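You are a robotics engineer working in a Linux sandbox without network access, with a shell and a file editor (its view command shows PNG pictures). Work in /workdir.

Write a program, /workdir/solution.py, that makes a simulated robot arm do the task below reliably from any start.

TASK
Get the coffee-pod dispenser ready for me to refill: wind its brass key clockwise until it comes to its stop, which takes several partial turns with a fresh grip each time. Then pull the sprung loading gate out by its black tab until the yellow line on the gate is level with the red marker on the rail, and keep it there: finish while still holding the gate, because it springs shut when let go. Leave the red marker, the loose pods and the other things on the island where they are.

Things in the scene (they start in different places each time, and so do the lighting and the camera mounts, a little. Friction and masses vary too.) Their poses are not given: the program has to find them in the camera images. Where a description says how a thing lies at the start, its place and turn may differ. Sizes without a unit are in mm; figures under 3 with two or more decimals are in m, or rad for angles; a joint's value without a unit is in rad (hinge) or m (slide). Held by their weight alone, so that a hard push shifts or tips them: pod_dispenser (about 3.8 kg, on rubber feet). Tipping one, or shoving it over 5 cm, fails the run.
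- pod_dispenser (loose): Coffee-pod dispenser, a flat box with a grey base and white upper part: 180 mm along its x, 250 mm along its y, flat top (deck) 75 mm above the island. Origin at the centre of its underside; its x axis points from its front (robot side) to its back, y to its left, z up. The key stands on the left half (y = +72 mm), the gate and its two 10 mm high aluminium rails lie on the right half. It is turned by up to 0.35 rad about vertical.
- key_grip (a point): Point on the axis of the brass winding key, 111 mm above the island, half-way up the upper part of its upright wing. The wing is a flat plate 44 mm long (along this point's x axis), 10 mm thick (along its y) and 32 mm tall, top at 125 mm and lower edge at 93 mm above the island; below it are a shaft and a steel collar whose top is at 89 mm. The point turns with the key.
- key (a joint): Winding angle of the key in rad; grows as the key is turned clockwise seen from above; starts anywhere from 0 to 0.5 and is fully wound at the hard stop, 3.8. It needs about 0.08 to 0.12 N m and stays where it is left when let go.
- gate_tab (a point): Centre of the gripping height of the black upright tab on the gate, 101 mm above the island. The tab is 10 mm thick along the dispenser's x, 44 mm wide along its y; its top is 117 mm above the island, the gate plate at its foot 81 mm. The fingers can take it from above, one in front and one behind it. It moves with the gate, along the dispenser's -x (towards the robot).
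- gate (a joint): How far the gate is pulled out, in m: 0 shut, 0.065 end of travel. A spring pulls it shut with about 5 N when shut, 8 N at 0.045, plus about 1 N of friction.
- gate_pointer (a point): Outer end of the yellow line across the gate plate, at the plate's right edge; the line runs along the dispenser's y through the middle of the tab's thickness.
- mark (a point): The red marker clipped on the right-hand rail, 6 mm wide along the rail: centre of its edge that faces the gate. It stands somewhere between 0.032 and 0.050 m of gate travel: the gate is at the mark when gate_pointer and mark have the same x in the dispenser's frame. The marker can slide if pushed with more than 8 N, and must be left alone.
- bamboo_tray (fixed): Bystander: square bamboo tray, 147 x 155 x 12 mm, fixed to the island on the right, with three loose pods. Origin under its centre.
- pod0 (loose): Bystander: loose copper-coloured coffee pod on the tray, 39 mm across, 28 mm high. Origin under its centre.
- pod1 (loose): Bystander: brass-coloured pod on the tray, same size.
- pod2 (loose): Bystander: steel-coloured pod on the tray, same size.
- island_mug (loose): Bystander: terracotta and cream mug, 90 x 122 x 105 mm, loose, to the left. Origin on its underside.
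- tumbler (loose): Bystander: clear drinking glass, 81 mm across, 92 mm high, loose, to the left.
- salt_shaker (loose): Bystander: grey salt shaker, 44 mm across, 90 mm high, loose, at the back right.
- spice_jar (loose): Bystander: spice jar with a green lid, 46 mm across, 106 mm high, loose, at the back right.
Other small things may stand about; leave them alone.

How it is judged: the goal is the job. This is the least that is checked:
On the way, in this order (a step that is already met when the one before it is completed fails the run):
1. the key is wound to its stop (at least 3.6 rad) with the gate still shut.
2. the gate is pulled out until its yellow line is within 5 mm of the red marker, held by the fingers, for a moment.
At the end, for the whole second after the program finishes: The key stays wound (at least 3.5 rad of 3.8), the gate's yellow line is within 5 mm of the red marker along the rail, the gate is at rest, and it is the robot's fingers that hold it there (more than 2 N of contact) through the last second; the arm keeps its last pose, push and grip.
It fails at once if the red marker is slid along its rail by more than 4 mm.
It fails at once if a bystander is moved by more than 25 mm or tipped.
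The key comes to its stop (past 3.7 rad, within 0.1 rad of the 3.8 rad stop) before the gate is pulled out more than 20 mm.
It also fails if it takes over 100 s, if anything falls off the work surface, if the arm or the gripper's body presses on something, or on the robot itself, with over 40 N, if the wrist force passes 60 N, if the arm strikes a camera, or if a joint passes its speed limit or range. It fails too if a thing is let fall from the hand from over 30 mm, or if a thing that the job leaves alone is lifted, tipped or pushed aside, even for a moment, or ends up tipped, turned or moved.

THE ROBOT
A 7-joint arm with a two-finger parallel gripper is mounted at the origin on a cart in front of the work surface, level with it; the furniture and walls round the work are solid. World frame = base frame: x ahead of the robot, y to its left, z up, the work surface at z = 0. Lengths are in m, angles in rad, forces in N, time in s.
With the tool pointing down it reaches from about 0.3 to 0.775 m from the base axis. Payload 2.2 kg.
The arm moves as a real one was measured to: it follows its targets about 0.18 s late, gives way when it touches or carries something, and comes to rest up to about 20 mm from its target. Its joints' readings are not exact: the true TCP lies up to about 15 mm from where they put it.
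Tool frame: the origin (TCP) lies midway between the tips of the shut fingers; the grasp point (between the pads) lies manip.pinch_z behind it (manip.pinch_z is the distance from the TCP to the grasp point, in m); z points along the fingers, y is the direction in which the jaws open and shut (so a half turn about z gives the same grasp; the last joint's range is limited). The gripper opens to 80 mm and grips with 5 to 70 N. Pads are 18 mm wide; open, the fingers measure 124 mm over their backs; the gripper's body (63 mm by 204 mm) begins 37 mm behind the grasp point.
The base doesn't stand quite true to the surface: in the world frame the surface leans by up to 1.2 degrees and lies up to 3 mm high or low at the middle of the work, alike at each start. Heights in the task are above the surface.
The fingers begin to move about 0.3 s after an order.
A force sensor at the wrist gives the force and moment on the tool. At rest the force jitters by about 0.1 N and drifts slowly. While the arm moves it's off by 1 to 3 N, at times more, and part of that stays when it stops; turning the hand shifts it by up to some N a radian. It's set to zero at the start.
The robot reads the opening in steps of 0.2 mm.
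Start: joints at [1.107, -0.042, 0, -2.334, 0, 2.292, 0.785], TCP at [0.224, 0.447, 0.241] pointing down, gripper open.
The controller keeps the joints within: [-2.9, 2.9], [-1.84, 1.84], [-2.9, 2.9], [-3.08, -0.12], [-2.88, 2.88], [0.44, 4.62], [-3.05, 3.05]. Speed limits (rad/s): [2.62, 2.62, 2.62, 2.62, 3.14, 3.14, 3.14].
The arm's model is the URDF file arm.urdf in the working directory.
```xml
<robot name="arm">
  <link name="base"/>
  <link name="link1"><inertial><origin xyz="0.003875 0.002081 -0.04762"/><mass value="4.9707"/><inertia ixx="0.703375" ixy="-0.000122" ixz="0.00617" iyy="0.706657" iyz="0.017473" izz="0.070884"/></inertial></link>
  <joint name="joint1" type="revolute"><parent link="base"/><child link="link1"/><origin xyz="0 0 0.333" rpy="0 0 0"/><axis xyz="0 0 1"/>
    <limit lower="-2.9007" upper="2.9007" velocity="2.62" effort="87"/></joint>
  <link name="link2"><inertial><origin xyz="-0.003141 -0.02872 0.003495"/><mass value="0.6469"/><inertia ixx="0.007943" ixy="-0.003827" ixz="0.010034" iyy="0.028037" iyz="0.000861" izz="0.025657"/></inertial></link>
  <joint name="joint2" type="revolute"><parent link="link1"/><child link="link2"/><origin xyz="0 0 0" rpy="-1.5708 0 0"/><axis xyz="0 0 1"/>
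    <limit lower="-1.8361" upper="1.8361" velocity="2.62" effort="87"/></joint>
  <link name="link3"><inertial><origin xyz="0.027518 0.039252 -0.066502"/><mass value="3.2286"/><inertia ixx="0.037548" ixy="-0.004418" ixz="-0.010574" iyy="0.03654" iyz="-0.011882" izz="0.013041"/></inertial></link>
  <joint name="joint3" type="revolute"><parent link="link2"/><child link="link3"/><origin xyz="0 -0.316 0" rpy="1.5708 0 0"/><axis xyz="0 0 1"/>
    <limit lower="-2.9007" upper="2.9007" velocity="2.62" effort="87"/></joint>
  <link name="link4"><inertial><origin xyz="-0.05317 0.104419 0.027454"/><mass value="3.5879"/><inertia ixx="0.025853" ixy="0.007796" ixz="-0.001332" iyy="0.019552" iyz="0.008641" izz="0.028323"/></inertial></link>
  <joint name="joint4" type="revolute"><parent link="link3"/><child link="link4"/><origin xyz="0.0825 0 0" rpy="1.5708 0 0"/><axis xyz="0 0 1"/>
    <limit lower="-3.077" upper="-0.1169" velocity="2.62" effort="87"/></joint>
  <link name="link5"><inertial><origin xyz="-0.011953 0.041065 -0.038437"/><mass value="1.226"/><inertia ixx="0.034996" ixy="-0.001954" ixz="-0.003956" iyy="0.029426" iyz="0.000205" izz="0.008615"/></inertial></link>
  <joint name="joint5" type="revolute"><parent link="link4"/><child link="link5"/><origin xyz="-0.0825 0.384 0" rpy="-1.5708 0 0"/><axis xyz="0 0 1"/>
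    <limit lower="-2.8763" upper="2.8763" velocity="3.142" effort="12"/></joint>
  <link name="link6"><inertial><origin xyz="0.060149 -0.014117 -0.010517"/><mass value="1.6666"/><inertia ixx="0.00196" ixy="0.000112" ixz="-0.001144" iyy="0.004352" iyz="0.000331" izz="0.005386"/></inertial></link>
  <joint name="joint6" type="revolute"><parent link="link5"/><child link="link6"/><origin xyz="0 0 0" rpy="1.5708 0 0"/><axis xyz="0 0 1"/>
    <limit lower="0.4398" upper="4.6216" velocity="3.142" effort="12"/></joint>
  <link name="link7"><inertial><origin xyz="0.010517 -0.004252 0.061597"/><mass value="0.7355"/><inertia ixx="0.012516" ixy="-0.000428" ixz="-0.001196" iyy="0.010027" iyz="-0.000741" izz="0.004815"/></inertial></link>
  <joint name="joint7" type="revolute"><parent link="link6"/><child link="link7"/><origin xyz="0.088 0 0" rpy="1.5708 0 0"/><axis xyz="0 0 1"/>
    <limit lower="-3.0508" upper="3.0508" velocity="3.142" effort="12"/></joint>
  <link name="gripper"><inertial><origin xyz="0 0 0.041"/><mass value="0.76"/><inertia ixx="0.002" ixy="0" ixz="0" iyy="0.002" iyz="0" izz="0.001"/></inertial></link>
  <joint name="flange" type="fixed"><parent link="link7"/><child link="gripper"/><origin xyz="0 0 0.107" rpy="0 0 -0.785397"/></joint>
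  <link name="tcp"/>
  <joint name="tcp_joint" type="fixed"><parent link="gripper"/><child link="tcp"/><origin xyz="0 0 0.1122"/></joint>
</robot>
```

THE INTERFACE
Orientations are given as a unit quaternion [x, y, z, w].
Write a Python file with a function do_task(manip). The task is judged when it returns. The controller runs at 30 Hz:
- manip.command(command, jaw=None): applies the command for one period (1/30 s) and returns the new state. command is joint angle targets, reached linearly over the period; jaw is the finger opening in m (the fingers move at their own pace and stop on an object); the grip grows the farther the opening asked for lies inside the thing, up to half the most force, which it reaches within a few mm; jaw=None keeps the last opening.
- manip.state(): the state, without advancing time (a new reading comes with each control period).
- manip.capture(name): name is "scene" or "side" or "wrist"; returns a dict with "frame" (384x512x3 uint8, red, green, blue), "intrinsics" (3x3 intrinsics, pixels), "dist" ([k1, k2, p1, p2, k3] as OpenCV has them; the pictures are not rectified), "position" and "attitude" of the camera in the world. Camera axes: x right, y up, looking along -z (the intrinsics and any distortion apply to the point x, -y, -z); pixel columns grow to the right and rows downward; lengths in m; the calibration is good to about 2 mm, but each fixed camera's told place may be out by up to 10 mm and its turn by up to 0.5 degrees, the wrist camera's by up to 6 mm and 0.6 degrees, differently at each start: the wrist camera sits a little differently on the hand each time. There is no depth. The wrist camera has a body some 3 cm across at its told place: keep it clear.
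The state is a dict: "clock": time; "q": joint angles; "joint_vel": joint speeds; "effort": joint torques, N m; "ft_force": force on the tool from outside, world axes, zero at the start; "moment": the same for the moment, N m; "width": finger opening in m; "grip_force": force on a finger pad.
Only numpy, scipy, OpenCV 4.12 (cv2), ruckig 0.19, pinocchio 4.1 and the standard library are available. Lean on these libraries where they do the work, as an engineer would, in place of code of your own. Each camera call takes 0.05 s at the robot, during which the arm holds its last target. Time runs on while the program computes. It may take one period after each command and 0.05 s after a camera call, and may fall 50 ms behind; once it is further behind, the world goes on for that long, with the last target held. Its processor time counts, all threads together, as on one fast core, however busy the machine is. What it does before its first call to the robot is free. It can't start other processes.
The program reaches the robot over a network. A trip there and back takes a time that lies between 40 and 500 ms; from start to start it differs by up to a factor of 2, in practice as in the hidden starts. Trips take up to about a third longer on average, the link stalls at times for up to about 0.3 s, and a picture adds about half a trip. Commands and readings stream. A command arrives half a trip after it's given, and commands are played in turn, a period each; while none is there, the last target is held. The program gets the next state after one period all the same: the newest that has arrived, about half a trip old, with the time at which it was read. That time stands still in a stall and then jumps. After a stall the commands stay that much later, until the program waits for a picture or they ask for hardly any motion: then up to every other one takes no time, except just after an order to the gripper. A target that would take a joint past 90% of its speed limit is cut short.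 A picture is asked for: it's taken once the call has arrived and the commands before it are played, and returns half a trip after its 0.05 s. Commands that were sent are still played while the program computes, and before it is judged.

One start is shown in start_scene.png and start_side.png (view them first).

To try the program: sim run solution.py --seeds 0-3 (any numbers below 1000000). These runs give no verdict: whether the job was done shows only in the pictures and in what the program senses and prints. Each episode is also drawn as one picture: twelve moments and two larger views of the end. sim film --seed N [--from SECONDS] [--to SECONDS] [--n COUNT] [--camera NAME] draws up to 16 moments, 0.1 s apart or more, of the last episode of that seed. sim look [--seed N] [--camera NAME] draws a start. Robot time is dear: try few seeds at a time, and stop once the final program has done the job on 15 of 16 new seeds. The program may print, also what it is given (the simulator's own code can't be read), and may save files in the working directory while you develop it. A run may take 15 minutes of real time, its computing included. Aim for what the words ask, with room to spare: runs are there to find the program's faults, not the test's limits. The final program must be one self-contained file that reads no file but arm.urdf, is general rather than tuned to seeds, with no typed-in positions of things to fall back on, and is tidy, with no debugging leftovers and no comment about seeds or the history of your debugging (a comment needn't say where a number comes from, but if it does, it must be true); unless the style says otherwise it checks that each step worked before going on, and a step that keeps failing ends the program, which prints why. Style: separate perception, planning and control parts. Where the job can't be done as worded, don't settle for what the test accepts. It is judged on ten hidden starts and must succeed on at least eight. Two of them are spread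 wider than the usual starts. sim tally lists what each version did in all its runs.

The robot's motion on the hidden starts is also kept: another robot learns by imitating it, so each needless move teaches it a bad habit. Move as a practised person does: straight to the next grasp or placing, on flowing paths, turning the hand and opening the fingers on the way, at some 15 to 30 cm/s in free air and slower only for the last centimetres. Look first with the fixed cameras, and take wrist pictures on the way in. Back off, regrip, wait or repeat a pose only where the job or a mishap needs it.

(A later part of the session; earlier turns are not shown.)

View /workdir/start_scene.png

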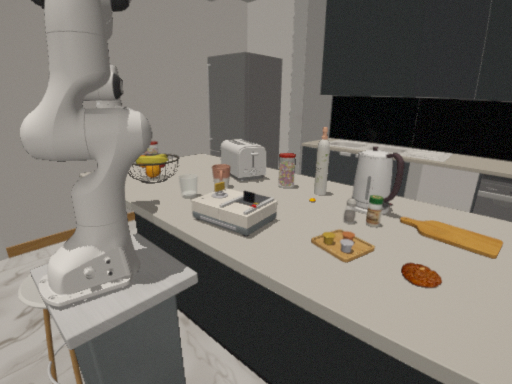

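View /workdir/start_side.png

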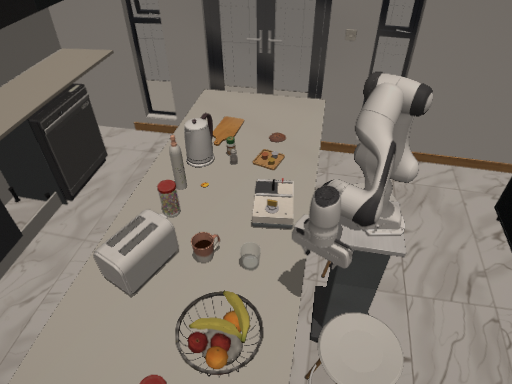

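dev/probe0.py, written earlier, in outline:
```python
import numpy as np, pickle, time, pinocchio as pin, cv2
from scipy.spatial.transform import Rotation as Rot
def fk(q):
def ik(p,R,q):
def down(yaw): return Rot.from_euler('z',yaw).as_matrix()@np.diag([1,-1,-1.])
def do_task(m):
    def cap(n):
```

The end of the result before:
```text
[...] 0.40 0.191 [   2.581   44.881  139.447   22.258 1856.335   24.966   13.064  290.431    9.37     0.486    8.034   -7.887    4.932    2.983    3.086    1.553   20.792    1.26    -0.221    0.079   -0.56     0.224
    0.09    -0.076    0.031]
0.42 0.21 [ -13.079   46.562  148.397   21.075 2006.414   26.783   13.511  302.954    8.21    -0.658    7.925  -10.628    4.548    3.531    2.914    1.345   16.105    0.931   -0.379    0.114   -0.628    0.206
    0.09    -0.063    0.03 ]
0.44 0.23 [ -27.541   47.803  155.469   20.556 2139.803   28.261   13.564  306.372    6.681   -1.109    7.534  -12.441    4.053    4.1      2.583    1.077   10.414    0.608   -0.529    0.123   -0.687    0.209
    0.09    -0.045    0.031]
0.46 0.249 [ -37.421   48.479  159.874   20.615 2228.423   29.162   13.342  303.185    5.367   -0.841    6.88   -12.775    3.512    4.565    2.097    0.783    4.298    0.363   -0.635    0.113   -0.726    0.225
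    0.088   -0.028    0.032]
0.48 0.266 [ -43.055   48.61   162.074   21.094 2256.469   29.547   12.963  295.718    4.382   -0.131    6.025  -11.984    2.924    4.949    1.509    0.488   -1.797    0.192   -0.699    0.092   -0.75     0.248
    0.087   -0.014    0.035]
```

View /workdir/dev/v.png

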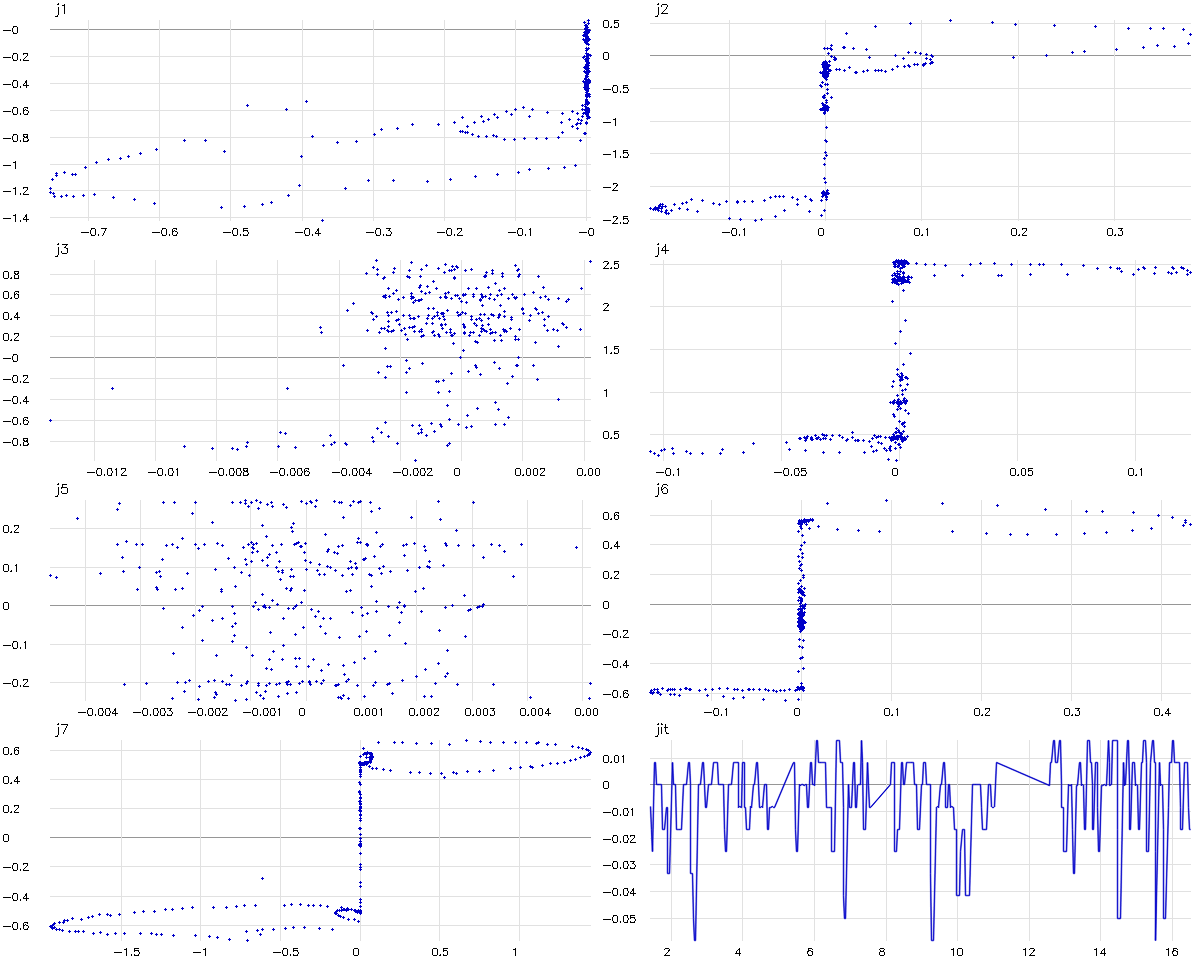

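```bash
cd /workdir; cat > dev/an2.py <<'E'
exec(open('dev/an1.py').read().split('for d in')[0])
gid=model.getFrameId('gripper')
for fr in (gid,fid):
  A=[];y=[]
  for i in (104,170,260,380):
    J=pin.computeFrameJacobian(model,data,Q[i],fr,pin.LOCAL_WORLD_ALIGNED);e=C[i]-Q[i]
    tau=(E-G)[i-4:i+1].mean(0)
    print(tau, (np.diag([40,30,50,25,35,25,10])+J.T@np.diag([400]*3+[15]*3)@J)@e)
    A.append(np.c_[np.diag([40,30,50,25,35,25,10])@e,J[:3].T@J[:3]@e,J[3:].T@J[3:]@e]);y.append(tau)
  A=np.vstack(A);y=np.concatenate(y);x=np.linalg.lstsq(A,y,rcond=None)[0];print(x,(A@x-y))
from scipy.optimize import least_squares
Js=np.array([pin.computeFrameJacobian(model,data,q,gid,pin.LOCAL_WORLD_ALIGNED).copy() for q in Q])
sid=np.searchsorted(segs,np.arange(len(t)),side='right')-1
def res(p):
    d=p[:4][sid];Cd=np.array([np.interp(t-d,tc,C[:,j]) for j in range(7)]).T
    e=Cd-Q
    f=lambda v,k,kt,kr: v*k+np.einsum('nji,nj->ni',Js,np.einsum('nij,nj->ni',Js,v)*np.repeat([kt,kr],3))
    return (f(e,p[4:11],p[11],p[12])-f(V,p[13:20],p[20],p[21])-(E-G)).ravel()
r=least_squares(res,np.r_[[.3]*4,40,30,50,25,35,25,10,400,15,4,6,5,5,3,2,1,37,2],loss='soft_l1',f_scale=.05)
print(r.x,np.std(r.fun))
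E
python3 dev/an2.py
```

```text
[-0.42  -2.121  0.39   0.467  0.16  -0.564  0.511] [-0.636 -2.484  0.168  0.568  0.154 -0.471  0.562]
[-0.385 -0.81   0.581  0.877 -0.204  0.548 -0.507] [-0.659 -1.116  0.306  0.97  -0.193  0.633 -0.461]
[-0.622 -0.282  0.246  2.521  0.268 -0.064  0.512] [-0.944 -0.513 -0.081  2.551  0.24  -0.041  0.559]
[-0.012 -0.159  0.85   2.334 -0.242 -0.12  -0.511] [-0.336 -0.381  0.526  2.353 -0.19  -0.098 -0.458]
[  1.081 332.463  13.113] [-0.208 -0.156 -0.154 -0.047 -0.026  0.056  0.027 -0.281 -0.173 -0.205 -0.061  0.036  0.046  0.06  -0.283 -0.04  -0.218 -0.203 -0.058 -0.099  0.02  -0.362 -0.052 -0.291 -0.189  0.076 -0.091  0.071]
[-0.42  -2.121  0.39   0.467  0.16  -0.564  0.511] [-0.676 -2.189  0.126  0.29   0.15  -0.755  0.562]
[-0.385 -0.81   0.581  0.877 -0.204  0.548 -0.507] [-0.665 -1.234  0.304  1.309 -0.259  0.827 -0.461]
[-0.622 -0.282  0.246  2.521  0.268 -0.064  0.512] [-0.941 -0.858 -0.079  2.866  0.213  0.295  0.559]
[-0.012 -0.159  0.85   2.334 -0.242 -0.12  -0.511] [-0.333 -0.701  0.529  2.625 -0.217  0.207 -0.458]
[  1.184 278.356  12.036] [-0.252  0.181 -0.12  -0.366 -0.04  -0.19   0.026 -0.306 -0.162 -0.126  0.058  0.005  0.166  0.056 -0.275 -0.11  -0.122 -0.139 -0.094  0.016  0.018 -0.397 -0.122 -0.238 -0.137  0.071  0.009  0.069]
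[  0.372   0.387   0.386   0.4    18.244  29.306  78.543  34.108 178.164  23.266   9.242 319.752  13.716   2.521   5.747 -10.048   6.987  -2.189   2.36    1.034  32.591   1.96 ] 0.15577028905937093
```

```bash
cd /workdir; cat >> dev/an2.py <<'E'
def res2(p):
    x=np.r_[p[:4],np.array([40,30,50,25,35,25,10,400,15])*p[4],p[5:14]]
    r=res(x).reshape(-1,7)
    for s in range(4): r[sid==s]-=np.median(r[sid==s],0)
    return r.ravel()
r=least_squares(res2,np.r_[[.37]*4,1,4,6,5,5,3,2,1,37,2],loss='soft_l1',f_scale=.05)
print(r.x,np.std(r.fun))
rr=res(np.r_[r.x[:4],40,30,50,25,35,25,10,400,15,4,6,5,5,3,2,1,37,2]).reshape(-1,7)
grid([panel([(t,rr[:,j]),(t,(E-G)[:,j])],f'j{j+1}') for j in range(7)],2)
E
python3 dev/an2.py | tail -2
```

View /workdir/dev/v.png

```text
[  0.372   0.387   0.386   0.4    18.244  29.306  78.543  34.108 178.164  23.266   9.242 319.752  13.716   2.521   5.747 -10.048   6.987  -2.189   2.36    1.034  32.591   1.96 ] 0.15577028905937093
[  0.378   0.403   0.39    0.408   0.958   4.696   5.703 -13.384   4.665  -0.142   2.247   1.023  38.386   1.997] 0.14901265412782233
```

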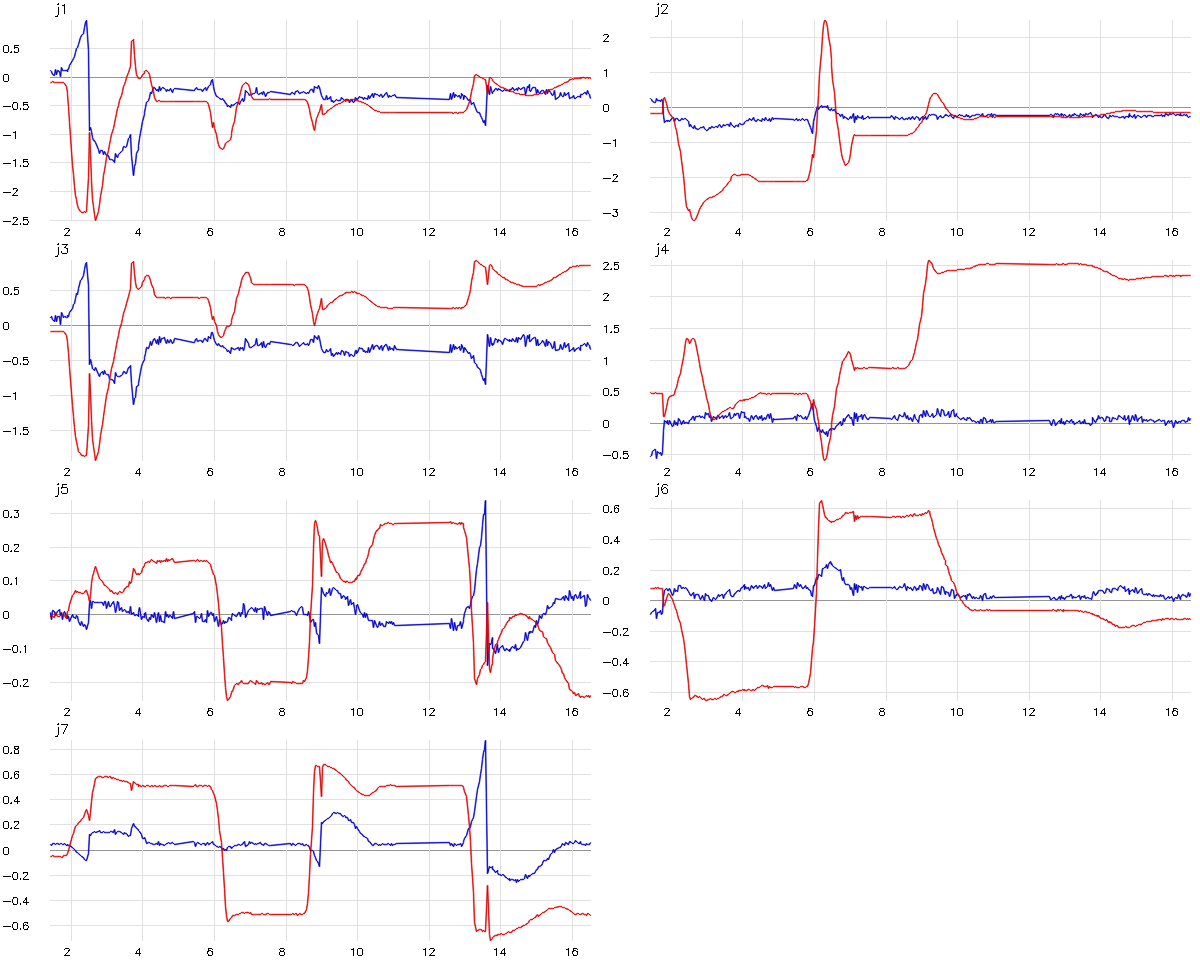

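```bash
cd /workdir; mkdir -p dev/looks; for s in $(seq 0 23); do for c in side scene; do f=$(sim look --seed $s --camera $c | sed 's/picture: //'); mv $f dev/looks/${c}_$s.png; done; done; for s in $(seq 0 7); do f=$(sim look --seed $s --camera wrist | sed 's/picture: //'); mv $f dev/looks/wrist_$s.png; done
python3 -c "
import cv2,numpy as np
a=[cv2.imread(f'dev/looks/side_{i}.png')[130:290,170:350] for i in range(24)]
cv2.imwrite('dev/v.png',cv2.resize(np.vstack([np.hstack(a[i:i+6]) for i in range(0,24,6)]),None,fx=1.7,fy=1.7,interpolation=cv2.INTER_CUBIC))
a=[cv2.imread(f'dev/looks/wrist_{i}.png')[280:] for i in range(8)]
cv2.imwrite('dev/v2.png',cv2.resize(np.vstack([np.hstack(a[i:i+2]) for i in range(0,8,2)]),None,fx=1.9,fy=1.9,interpolation=cv2.INTER_CUBIC))
"; sim tally
```

View /workdir/dev/v.png

View /workdir/dev/v2.png

```text
version 1, dev/probe0.py: 1 runs, on seeds 1; peak wrist force 1 N, highest fall 0 mm, largest shift of a thing to be left alone 1 mm
The program as it stands hasn't run.
```

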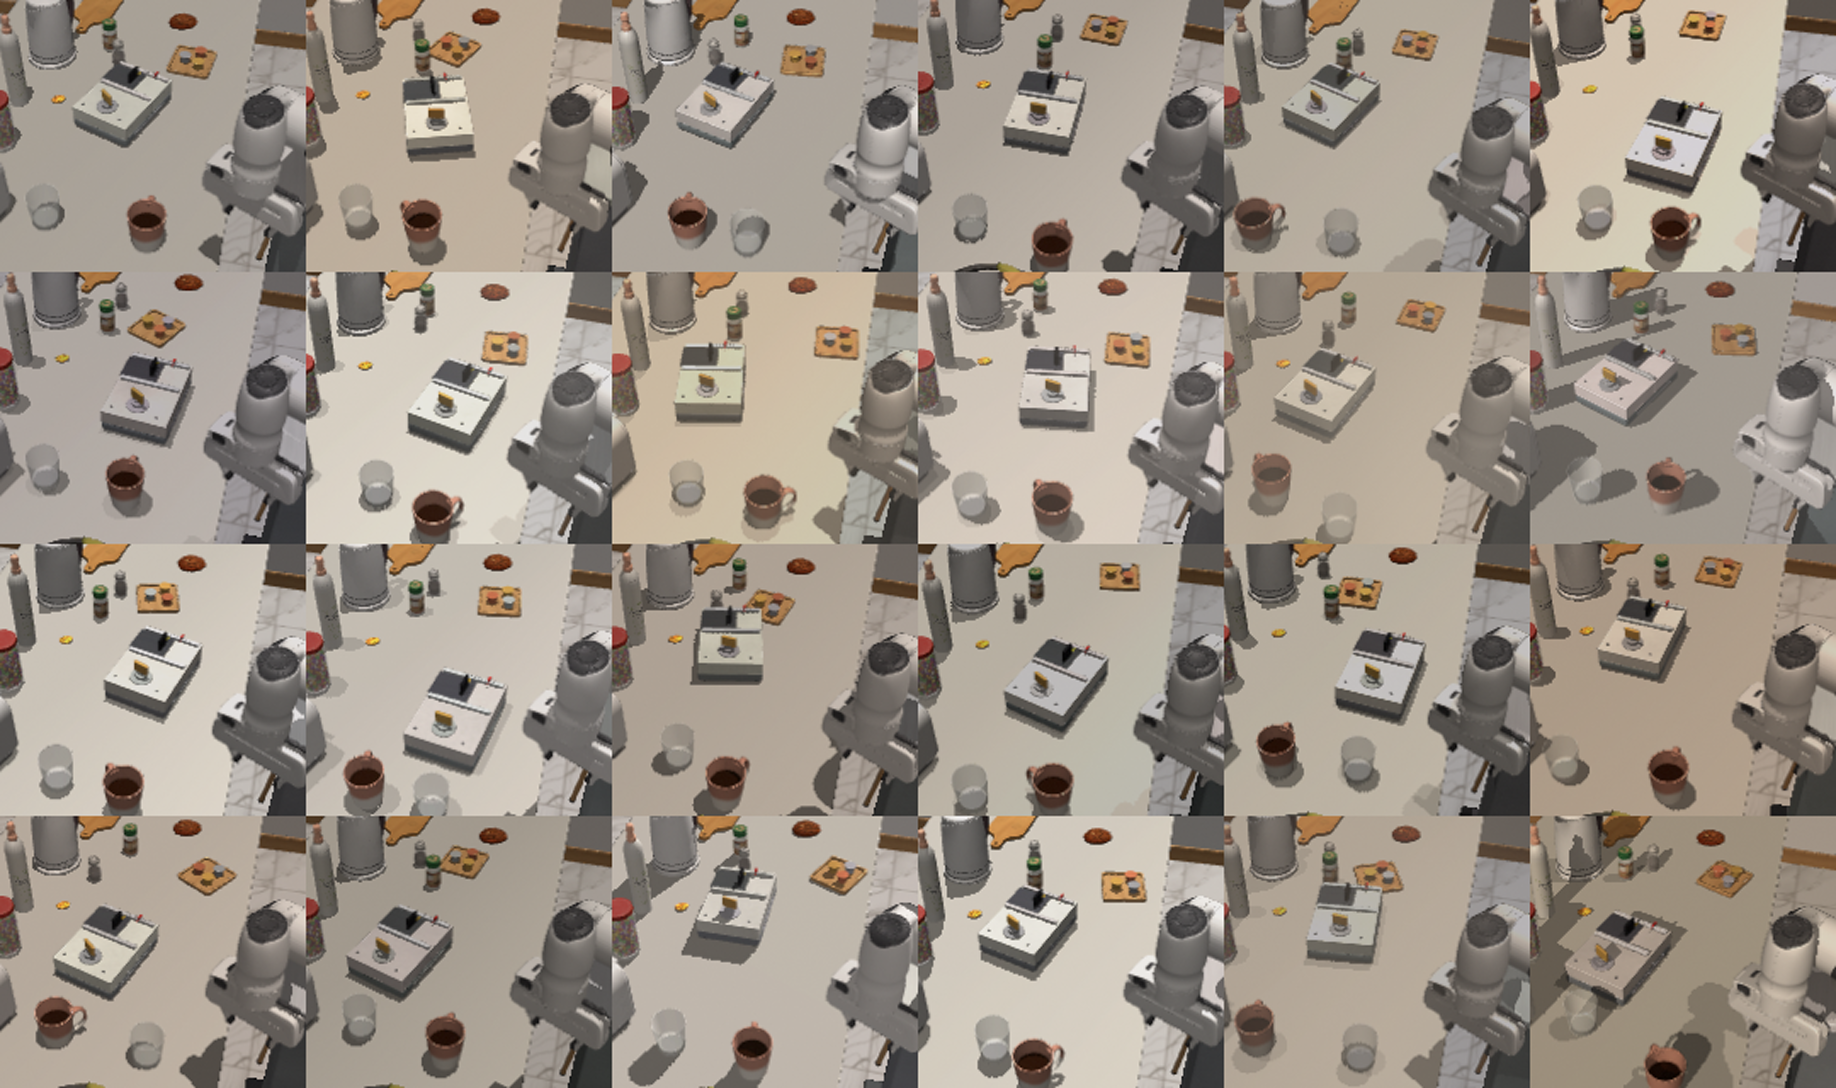

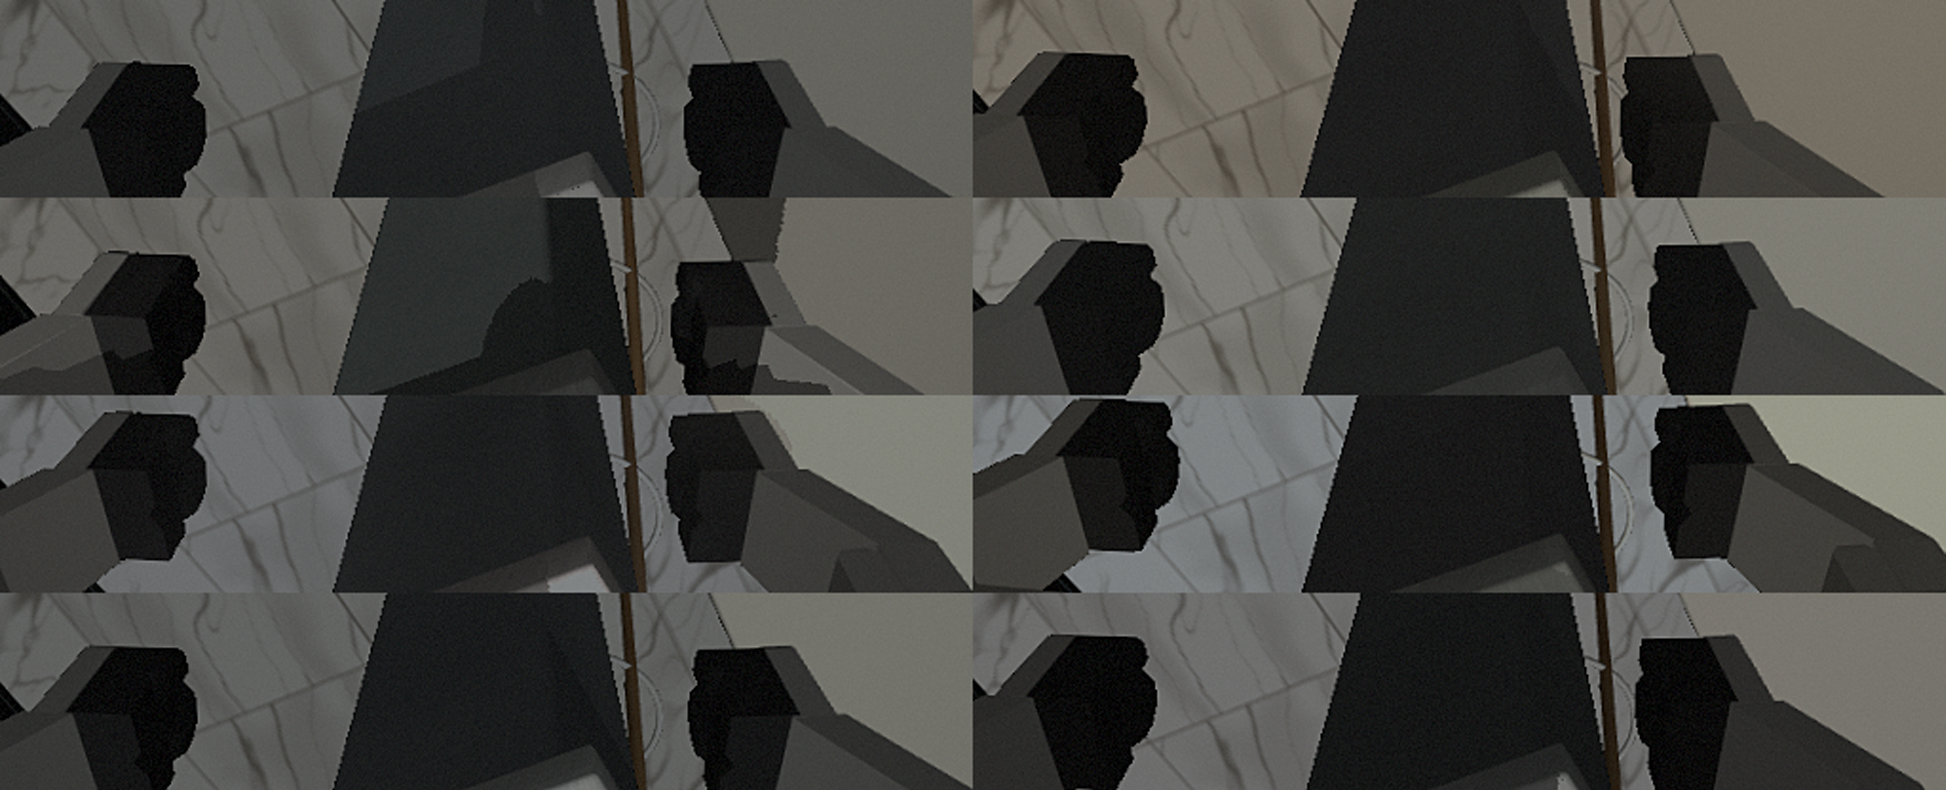

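```bash
cd /workdir; cat > dev/geo0.py <<'E'
import sys; sys.path.insert(0,'dev')
from probe0 import *
from scipy.optimize import least_squares
np.set_printoptions(precision=4,suppress=True,linewidth=200)
log,caps=pickle.load(open('dev/data/probe0.pkl','rb'))
def proj(c,P,dT=np.zeros(6)):
    R=Rot.from_quat(c['attitude']).as_matrix()@np.diag([1,-1,-1.])
    X=(P-c['position'])@R; X=Rot.from_rotvec(dT[3:]).apply(X)+dT[:3]
    return cv2.projectPoints(X,np.zeros(3),np.zeros(3),c['intrinsics'],c['dist'])[0][:,0]
off={3:(0,0),4:(921.6,0),5:(0,691.2),8:(921.6,691.2)}
obs={3:dict(FL=(409,280),FR=(892,148),s1=(430,206.5),disc=(449,62)),4:dict(FL=(1183,398),FR=(1827,193),s1=(1196,305),disc=(1196,111)),
5:dict(BL=(195,1284),FL=(586,1187),s1=(491,1164),s2=(210,1237),disc=(322,1140)),8:dict(FL=(1158,840),FR=(1397,1378),s1=(1270,872),s2=(1621,747),disc=(1465,889))}
def pts(x): return dict(FL=(-.09,.125,.075),FR=(-.09,-.125,.075),BL=(.09,.125,.075),s1=(x[0],x[1],.076),s2=(x[2],x[3],.076),disc=(x[4],.072,.077))
def W(x,P): return Rot.from_rotvec(x[8:11]).apply(P)+x[5:8]
def res(x):
    r=[]
    for k,(i,o) in enumerate(obs.items()):
        P=np.array([pts(x)[n] for n in o]);uv=(np.array(list(o.values()))-off[i]+.5)/1.8-.5
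        r+=list((proj(caps[i][1],W(x,P),x[11:17]+x[17+6*k:23+6*k])-uv).ravel())
    return np.r_[r,x[11:14]/.01,x[14:17]/.02,x[17:]/.001]
r=least_squares(res,np.r_[-.06,.1,.06,.1,0,.6,0,0,0,0,.3,np.zeros(30)]);x=r.x;print(x,r.fun[:36])
ims=[]
for k,i in enumerate(obs):
    u,v=np.meshgrid(np.arange(840),np.arange(640));P=np.c_[(320-v.ravel())/3000,(420-u.ravel())/3000,np.full(u.size,.078)]
    m=proj(caps[i][1],W(x,P),x[11:17]+x[17+6*k:23+6*k]).reshape(640,840,2).astype('f4')
    im=cv2.remap(caps[i][1]['frame'][...,::-1],m,None,cv2.INTER_CUBIC);im=cv2.convertScaleAbs(im,alpha=1.5)
    im[20::30,::4]=(255,100,0);im[::4,0::30]=(255,100,0);im[320]=0;im[:,420]=0;ims.append(im)
cv2.imwrite('dev/v.png',np.vstack([np.hstack(ims[:2]),np.hstack(ims[2:])]))
E
python3 dev/geo0.py
```

View /workdir/dev/v.png

```text
[-0.0564  0.1016  0.0693  0.101   0.0053  0.5747 -0.024   0.0044 -0.0395 -0.0144  0.3096 -0.0066  0.0015  0.0004 -0.0068  0.0092 -0.0089  0.001  -0.0012  0.      0.0004  0.0002  0.0005 -0.0008
  0.0004  0.     -0.0001 -0.0002 -0.0002  0.0003  0.0006 -0.0004 -0.0002  0.0001  0.     -0.0005  0.0002  0.0003 -0.0001 -0.0001 -0.0003] [-0.6346  1.5771  0.0307 -1.4264 -0.0051  0.6325 -0.2509  0.382  -0.6969 -0.0535  0.2786  0.2185  0.3523 -0.6956  0.5279  0.2309 -0.1039  0.3307 -0.3387 -0.41    0.3434 -0.7481  0.4166 -1.2095
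 -0.4819  1.4899  0.0009  0.0195 -0.8148 -0.3073  0.1286 -0.8882  0.2934 -0.66    0.517   1.5978]
```

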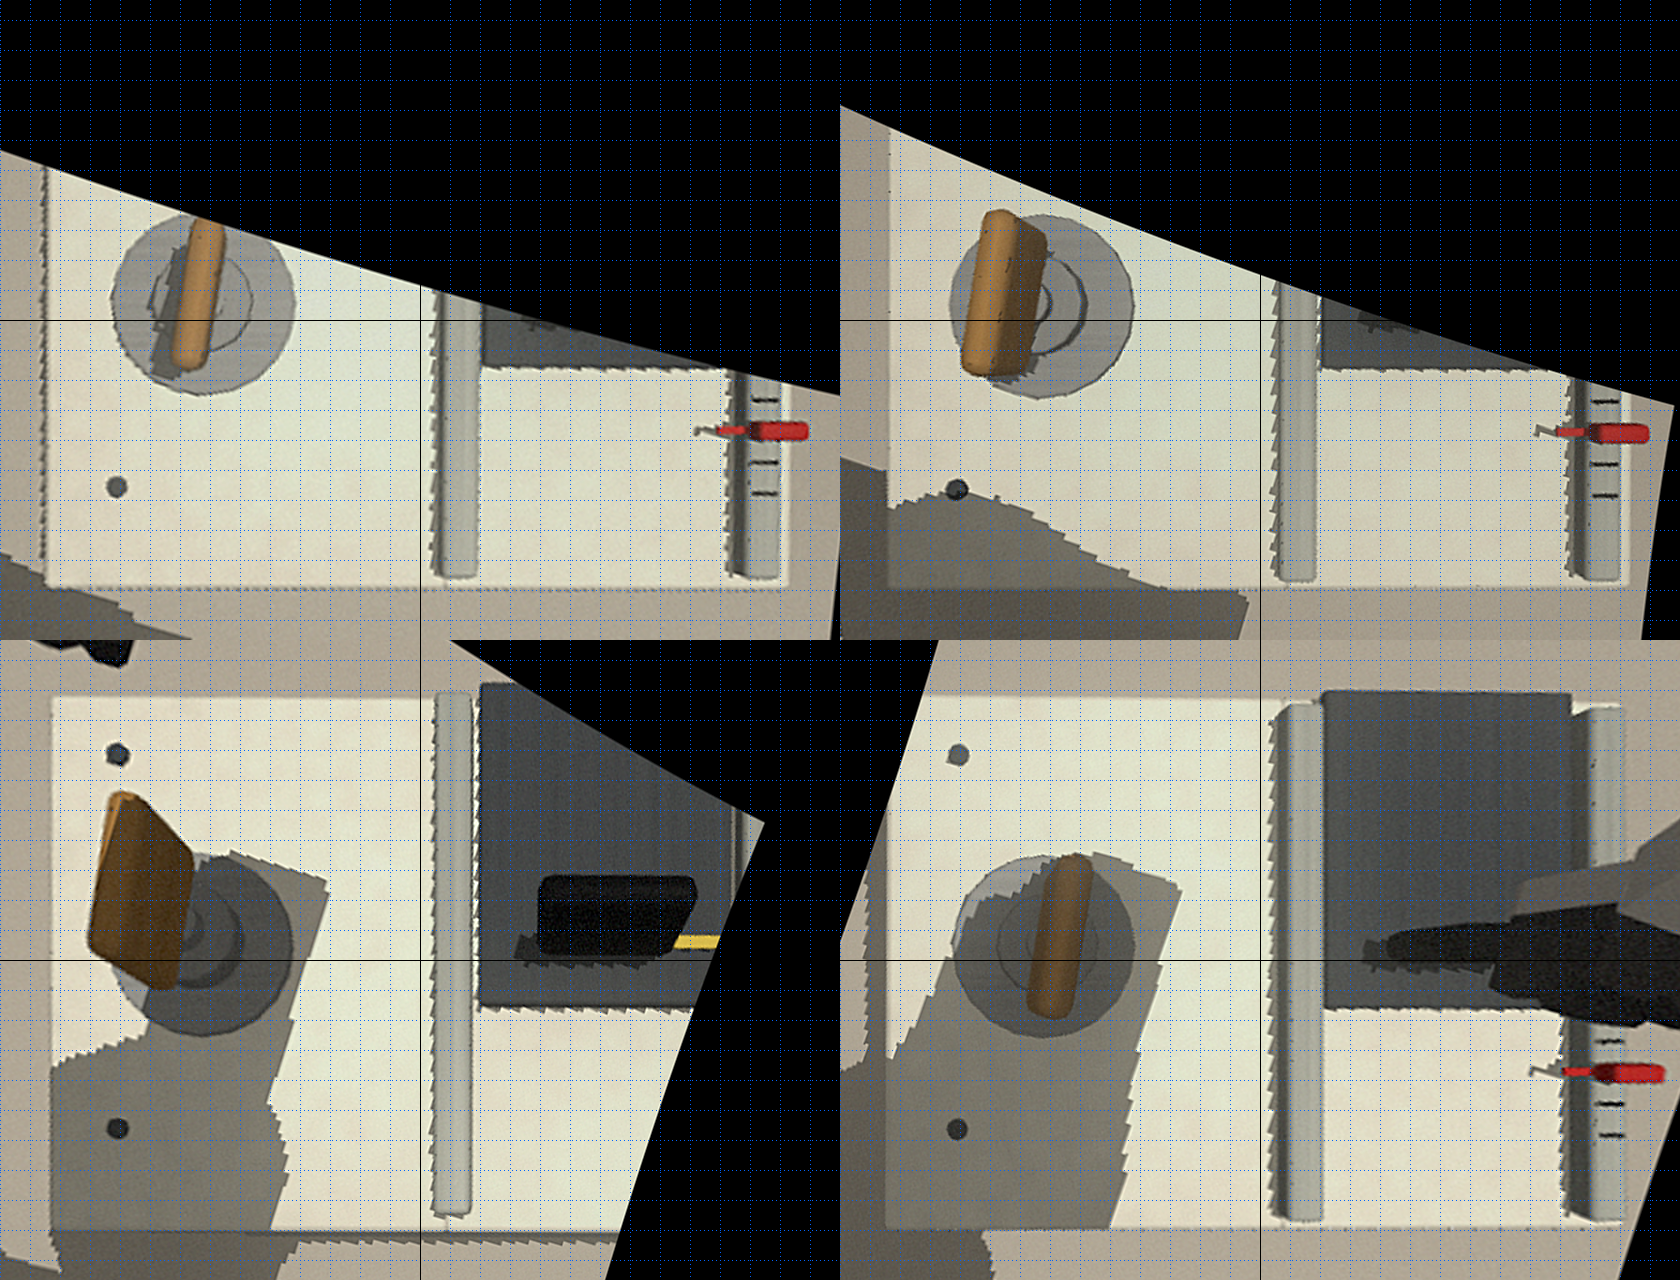

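```bash
cd /workdir; python3 -c "
import cv2,numpy as np,pickle
log,caps=pickle.load(open('dev/data/probe0.pkl','rb'))
c=caps[8][1];c2=caps[4][1]
f=lambda c:cv2.undistort(c['frame'][...,::-1].copy(),c['intrinsics'],c['dist'])
a=f(caps[5][1]);b=f(c2)
def z(im,x,y,g):
    o=cv2.resize(im[y:y+90,x:x+110],None,fx=8,fy=8,interpolation=cv2.INTER_CUBIC);o=(255*(o/255.)**g).astype('u1')
    for k in range(0,110,10): o[::6,k*8+4]=(255,100,0);cv2.putText(o,str(x+k),(k*8,12),0,.4,(0,0,255))
    for k in range(0,90,10): o[k*8+4,::6]=(255,100,0);cv2.putText(o,str(y+k),(0,k*8+8),0,.4,(0,0,255))
    return o
cv2.imwrite('dev/v.png',np.vstack([np.hstack([z(a,0,294,.5),z(a,330,294,.5)]),np.hstack([z(caps[4][1]['frame'][...,::-1],402,0,.8),z(caps[8][1]['frame'][...,::-1],260,294,.8)])]))
"
```

View /workdir/dev/v.png

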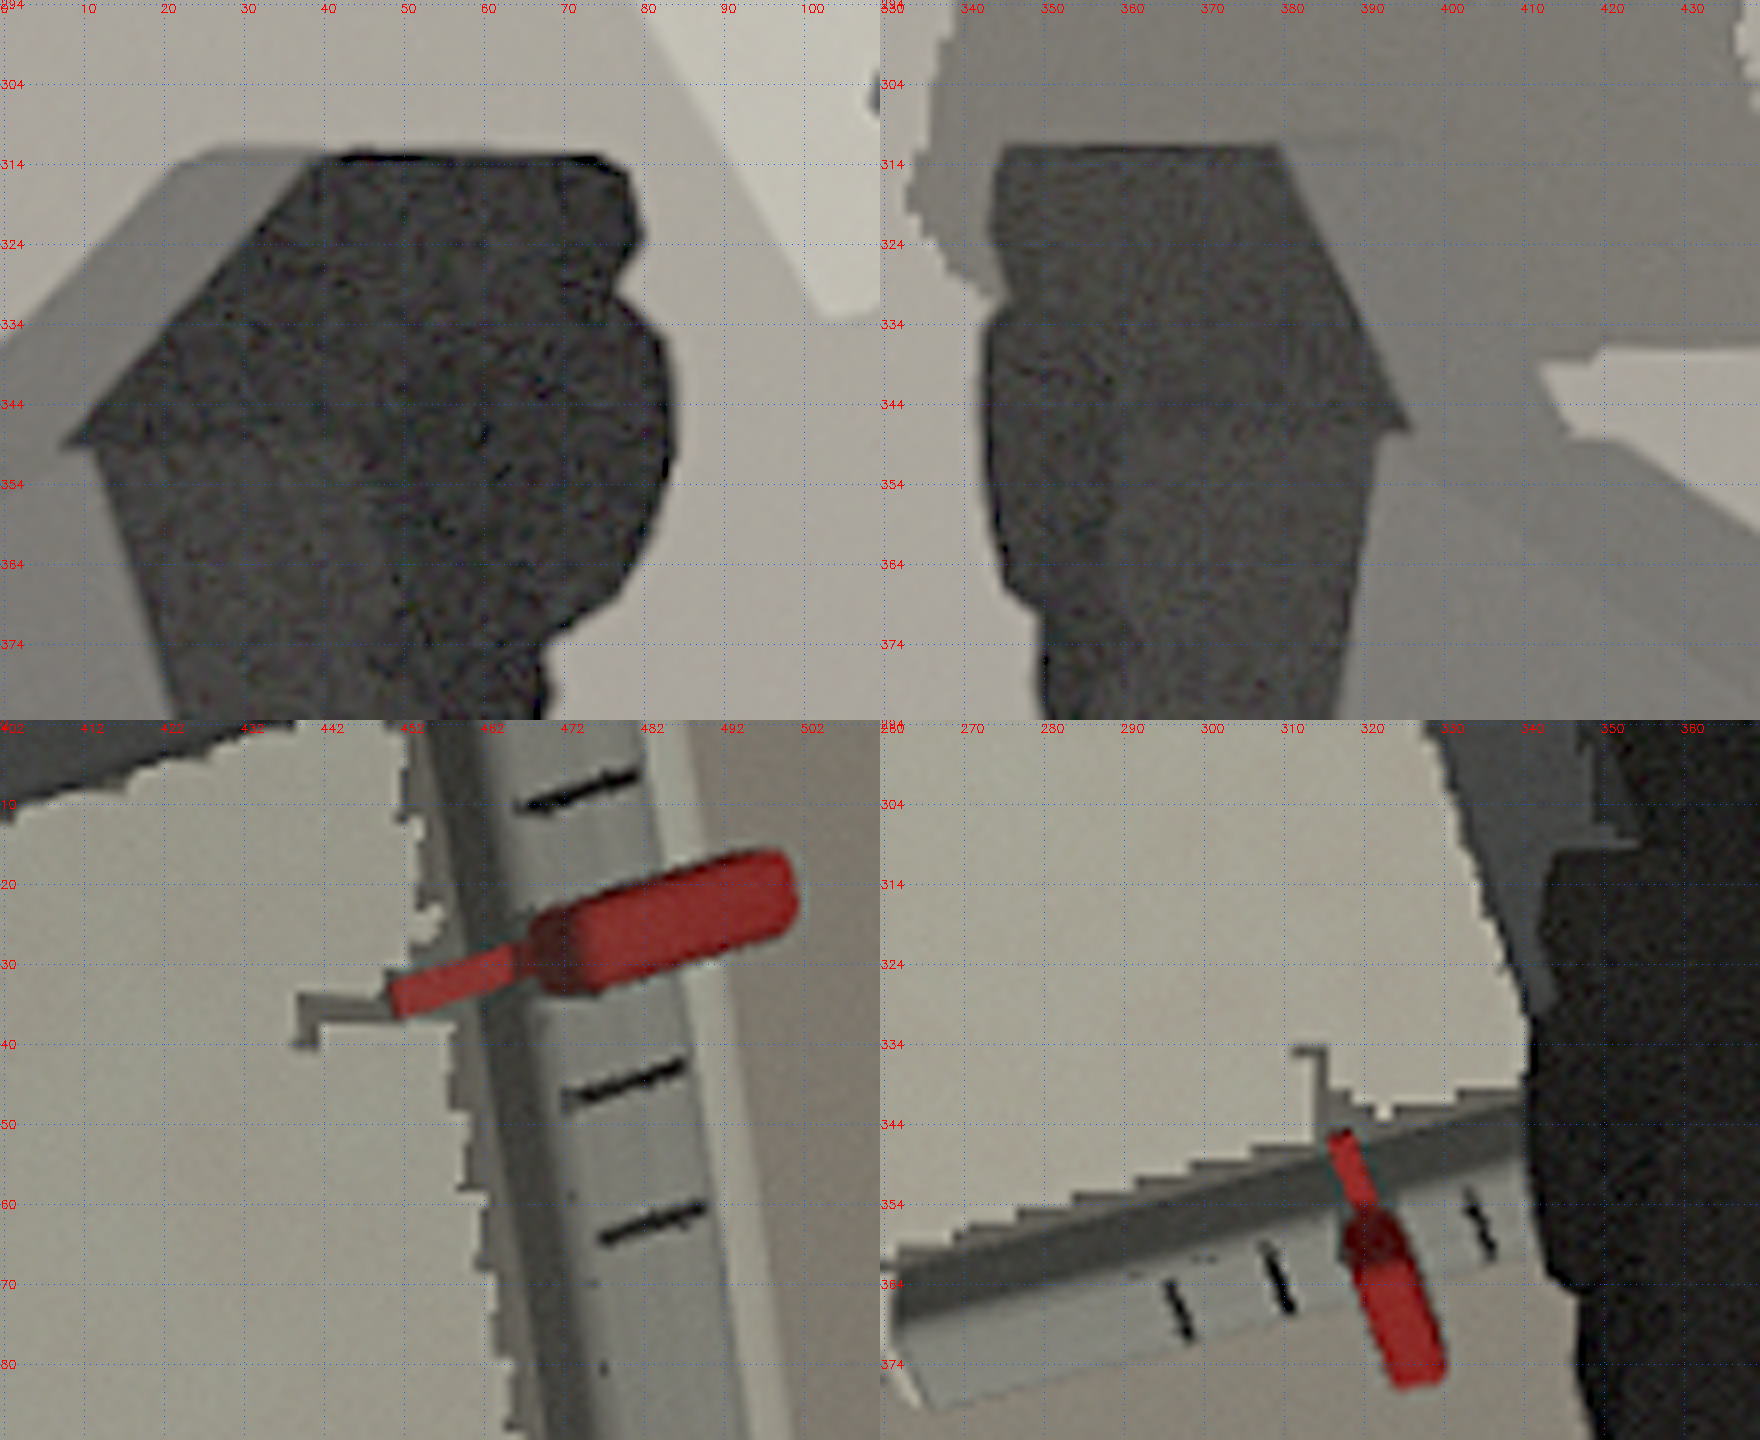

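```bash
cd /workdir; cat > dev/p1_head.py <<'E'
"""Wind the pod dispenser's key to its stop, then hold its gate open at the red marker.

Perception fits a model of the dispenser to the pictures, planning turns its pose into
timed hand paths, and control streams those paths to the compliant arm.
Lengths are in m, angles in rad, forces in N and times in s.
"""
from dataclasses import dataclass

import cv2
import numpy as np
import pinocchio as pin
import ruckig
from scipy.interpolate import BSpline
from scipy.ndimage import gaussian_filter1d
from scipy.optimize import least_squares, minimize


class StepFailed(Exception):
    """A step of the job did not work; the message says why."""


# ======================================================================================
# The dispenser, in its own frame
# ======================================================================================

DECK_X, DECK_Y, DECK_Z = (-0.090, 0.090), (-0.125, 0.125), 0.075
PLATE_X, PLATE_Y, PLATE_Z = (-0.015, 0.090), (-0.103, -0.021), 0.081
RAILS_Y, RAIL_WIDTH, RAIL_Z = (-0.0115, -0.1125), 0.011, 0.085
SCREWS, SCREW_RADIUS, SCREW_Z = ((-0.056, 0.101), (0.069, 0.101)), 0.0035, 0.076
DISC_RADIUS, DISC_Z = 0.030, 0.077

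KEY_GRIP = np.array([0.005, 0.072, 0.111])
WING_SIZE, WING_Z, WING_ROUNDING = (0.044, 0.010), (0.093, 0.125), 0.003
KEY_START, KEY_STOP = (0.0, 0.5), 3.8   # clockwise; at 0 the wing lies along x

TAB_GRIP = np.array([0.005, -0.062, 0.101])
GRIPPED_THICKNESS = 0.010               # of the wing and of the tab
GATE_TRAVEL = 0.065
GATE_PRELOAD, GATE_SPRING, GATE_FRICTION = 5.0, 3.0 / 0.045, 1.0
MARKER_Z = 0.090


E
cat > dev/p2_perc.py <<'E'
# ======================================================================================
# Perception
# ======================================================================================

def transformed(pose, points):
    return points @ pose.rotation.T + pose.translation


def upright_pose(position, yaw):
    return pin.SE3(pin.exp3(np.array([0.0, 0.0, yaw])), np.array(position, float))


def yaw_of(pose):
    return np.arctan2(pose.rotation[1, 0], pose.rotation[0, 0])


def grid(*axes):
    return np.stack(np.meshgrid(*axes, indexing="ij"), -1).reshape(-1, len(axes))


class Picture:
    """An undistorted picture. `pose` is the camera's, with y down and z ahead."""

    def __init__(self, shot):
        self.intrinsics = np.asarray(shot["intrinsics"], float)
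        rgb = cv2.undistort(np.ascontiguousarray(shot["frame"]), self.intrinsics,
                            np.asarray(shot["dist"], float))
        told = pin.XYZQUATToSE3(np.r_[shot["position"], shot["attitude"]])
        self.pose = told * pin.SE3(np.diag([1.0, -1.0, -1.0]), np.zeros(3))
        # On a log scale a contrast is the same in light and in shadow.
        self.colour = np.log(cv2.GaussianBlur(rgb.astype(np.float32), (0, 0), 0.7) + 12.0)
        self.tone = self.colour.mean(axis=2)
        red, green, blue = cv2.split(self.colour)
        self.yellowness = np.minimum(red, green) - blue - 0.5 * np.maximum(red - green - 0.45, 0)
        self.redness = red - np.maximum(green, blue)

    def project(self, points):
        rays = (points - self.pose.translation) @ (self.pose.rotation @ self.intrinsics.T)
        return rays[..., :2] / rays[..., 2:]

    def on_plane(self, pixels, frame, height):
        """Where the pixels' rays meet the plane z = height of `frame`, in that frame."""
        camera = frame.actInv(self.pose)
        rays = np.c_[pixels, np.ones(len(pixels))] @ np.linalg.inv(self.intrinsics).T
        rays = rays @ camera.rotation.T
        return camera.translation + rays * (height - camera.translation[2]) / rays[:, 2:]


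def sample(image, pixels):
    """Values of `image` at a 2-D array of pixels; NaN outside it."""
    return cv2.remap(image, pixels.astype(np.float32), None, cv2.INTER_LINEAR,
                     borderMode=cv2.BORDER_CONSTANT, borderValue=(np.nan,) * 3)


# ---- finding the dispenser by its pattern of light and dark ---------------------------

def top_pattern():
    """Points on top of the dispenser, measured from the key's axis, and their tones."""
    x, y = grid(np.arange(-0.085, 0.09, 0.01), np.arange(-0.118, 0.125, 0.01)).T
    from_key = np.hypot(x - KEY_GRIP[0], y - KEY_GRIP[1])
    plate = (x > PLATE_X[0]) & (y > PLATE_Y[0]) & (y < PLATE_Y[1])
    rail = np.min([abs(y - middle) for middle in RAILS_Y], axis=0) < RAIL_WIDTH / 2
    parts = [plate, rail, from_key < DISC_RADIUS]
    z = np.select(parts, [PLATE_Z, RAIL_Z, DISC_Z], DECK_Z)
    return np.c_[x - KEY_GRIP[0], y - KEY_GRIP[1], z], np.select(parts, [-1.0, -0.25, -0.5], 0.0)


def key_evidence(picture, places):
    """From 0 to 1: is there brass where the wing would be? Rows of `places`: x, y, z, yaw."""
    pixels = picture.project(places[:, None, :3] + [0, 0, KEY_GRIP[2]])
    brass = np.nan_to_num(sample(picture.yellowness, pixels)[:, 0])
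    return np.clip((brass - 0.2) / 0.3, 0, 1)


def pattern_match(picture, places):
    """Correlation of the picture with the dispenser's top, its key at each of `places`."""
    points, tones = top_pattern()
    turned = (points[:, 0] + 1j * points[:, 1]) * np.exp(1j * places[:, 3:])
    world = np.stack(np.broadcast_arrays(turned.real, turned.imag, points[:, 2]), -1)
    seen = sample(picture.tone, picture.project(world + places[:, None, :3]))
    inside = np.isfinite(seen)
    count = np.maximum(inside.sum(1, keepdims=True), 1)
    seen, expected = (np.where(inside, v, 0) for v in (seen, tones))
    seen, expected = ((v - v.sum(1, keepdims=True) / count) * inside for v in (seen, expected))
    spread = np.sqrt((seen ** 2).sum(1) * (expected ** 2).sum(1))
    return (seen * expected).sum(1) / (spread + 1e-6) * (count[:, 0] > len(tones) / 3)


def best_place(pictures, places):
    """The row of `places` that suits the pictures best, and its mean correlation."""
    scores = np.mean([pattern_match(p, places) * (0.7 + 0.3 * key_evidence(p, places))
                      for p in pictures], axis=0)
    return places[scores.argmax()], scores.max()


def pose_at(place):
    return upright_pose(place[:3], place[3]) * upright_pose([*-KEY_GRIP[:2], 0], 0.0)


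def steps(reach, count):
    return np.linspace(-reach, reach, count)


def find_dispenser(pictures):
    """Rough pose of the dispenser, sought all over the arm's reach in the fixed pictures."""
    spots = grid(np.arange(0.28, 0.80, 0.008), np.arange(-0.40, 0.50, 0.008), [0.0], [0.0])
    brass = sum(key_evidence(p, spots) for p in pictures)
    spots = spots[np.argsort(-brass)[:250]]
    turns = grid([0.0], [0.0], [0.0], steps(0.6, 9))
    place, _ = best_place(pictures, (spots[:, None] + turns).reshape(-1, 4))
    place, score = best_place(pictures, place + grid(steps(0.01, 5), steps(0.01, 5), [0.0],
                                                     steps(0.15, 9)))
    if score < 0.3:
        raise StepFailed(f"the fixed cameras show no dispenser (best match {score:.2f})")
    return pose_at(place)


# ---- fitting outlines in a wrist picture ----------------------------------------------

@dataclass
class Outline:
    """Points along edges, the edges' outward normals, and whether the inside is darker."""
    points: np.ndarray
    normals: np.ndarray
    dark_inside: np.ndarray

    @classmethod
    def joined(cls, parts):
        return cls(*(np.concatenate(field) for field in
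                     zip(*((p.points, p.tangents, p.dark_inside) for p in parts))))
E
echo
```

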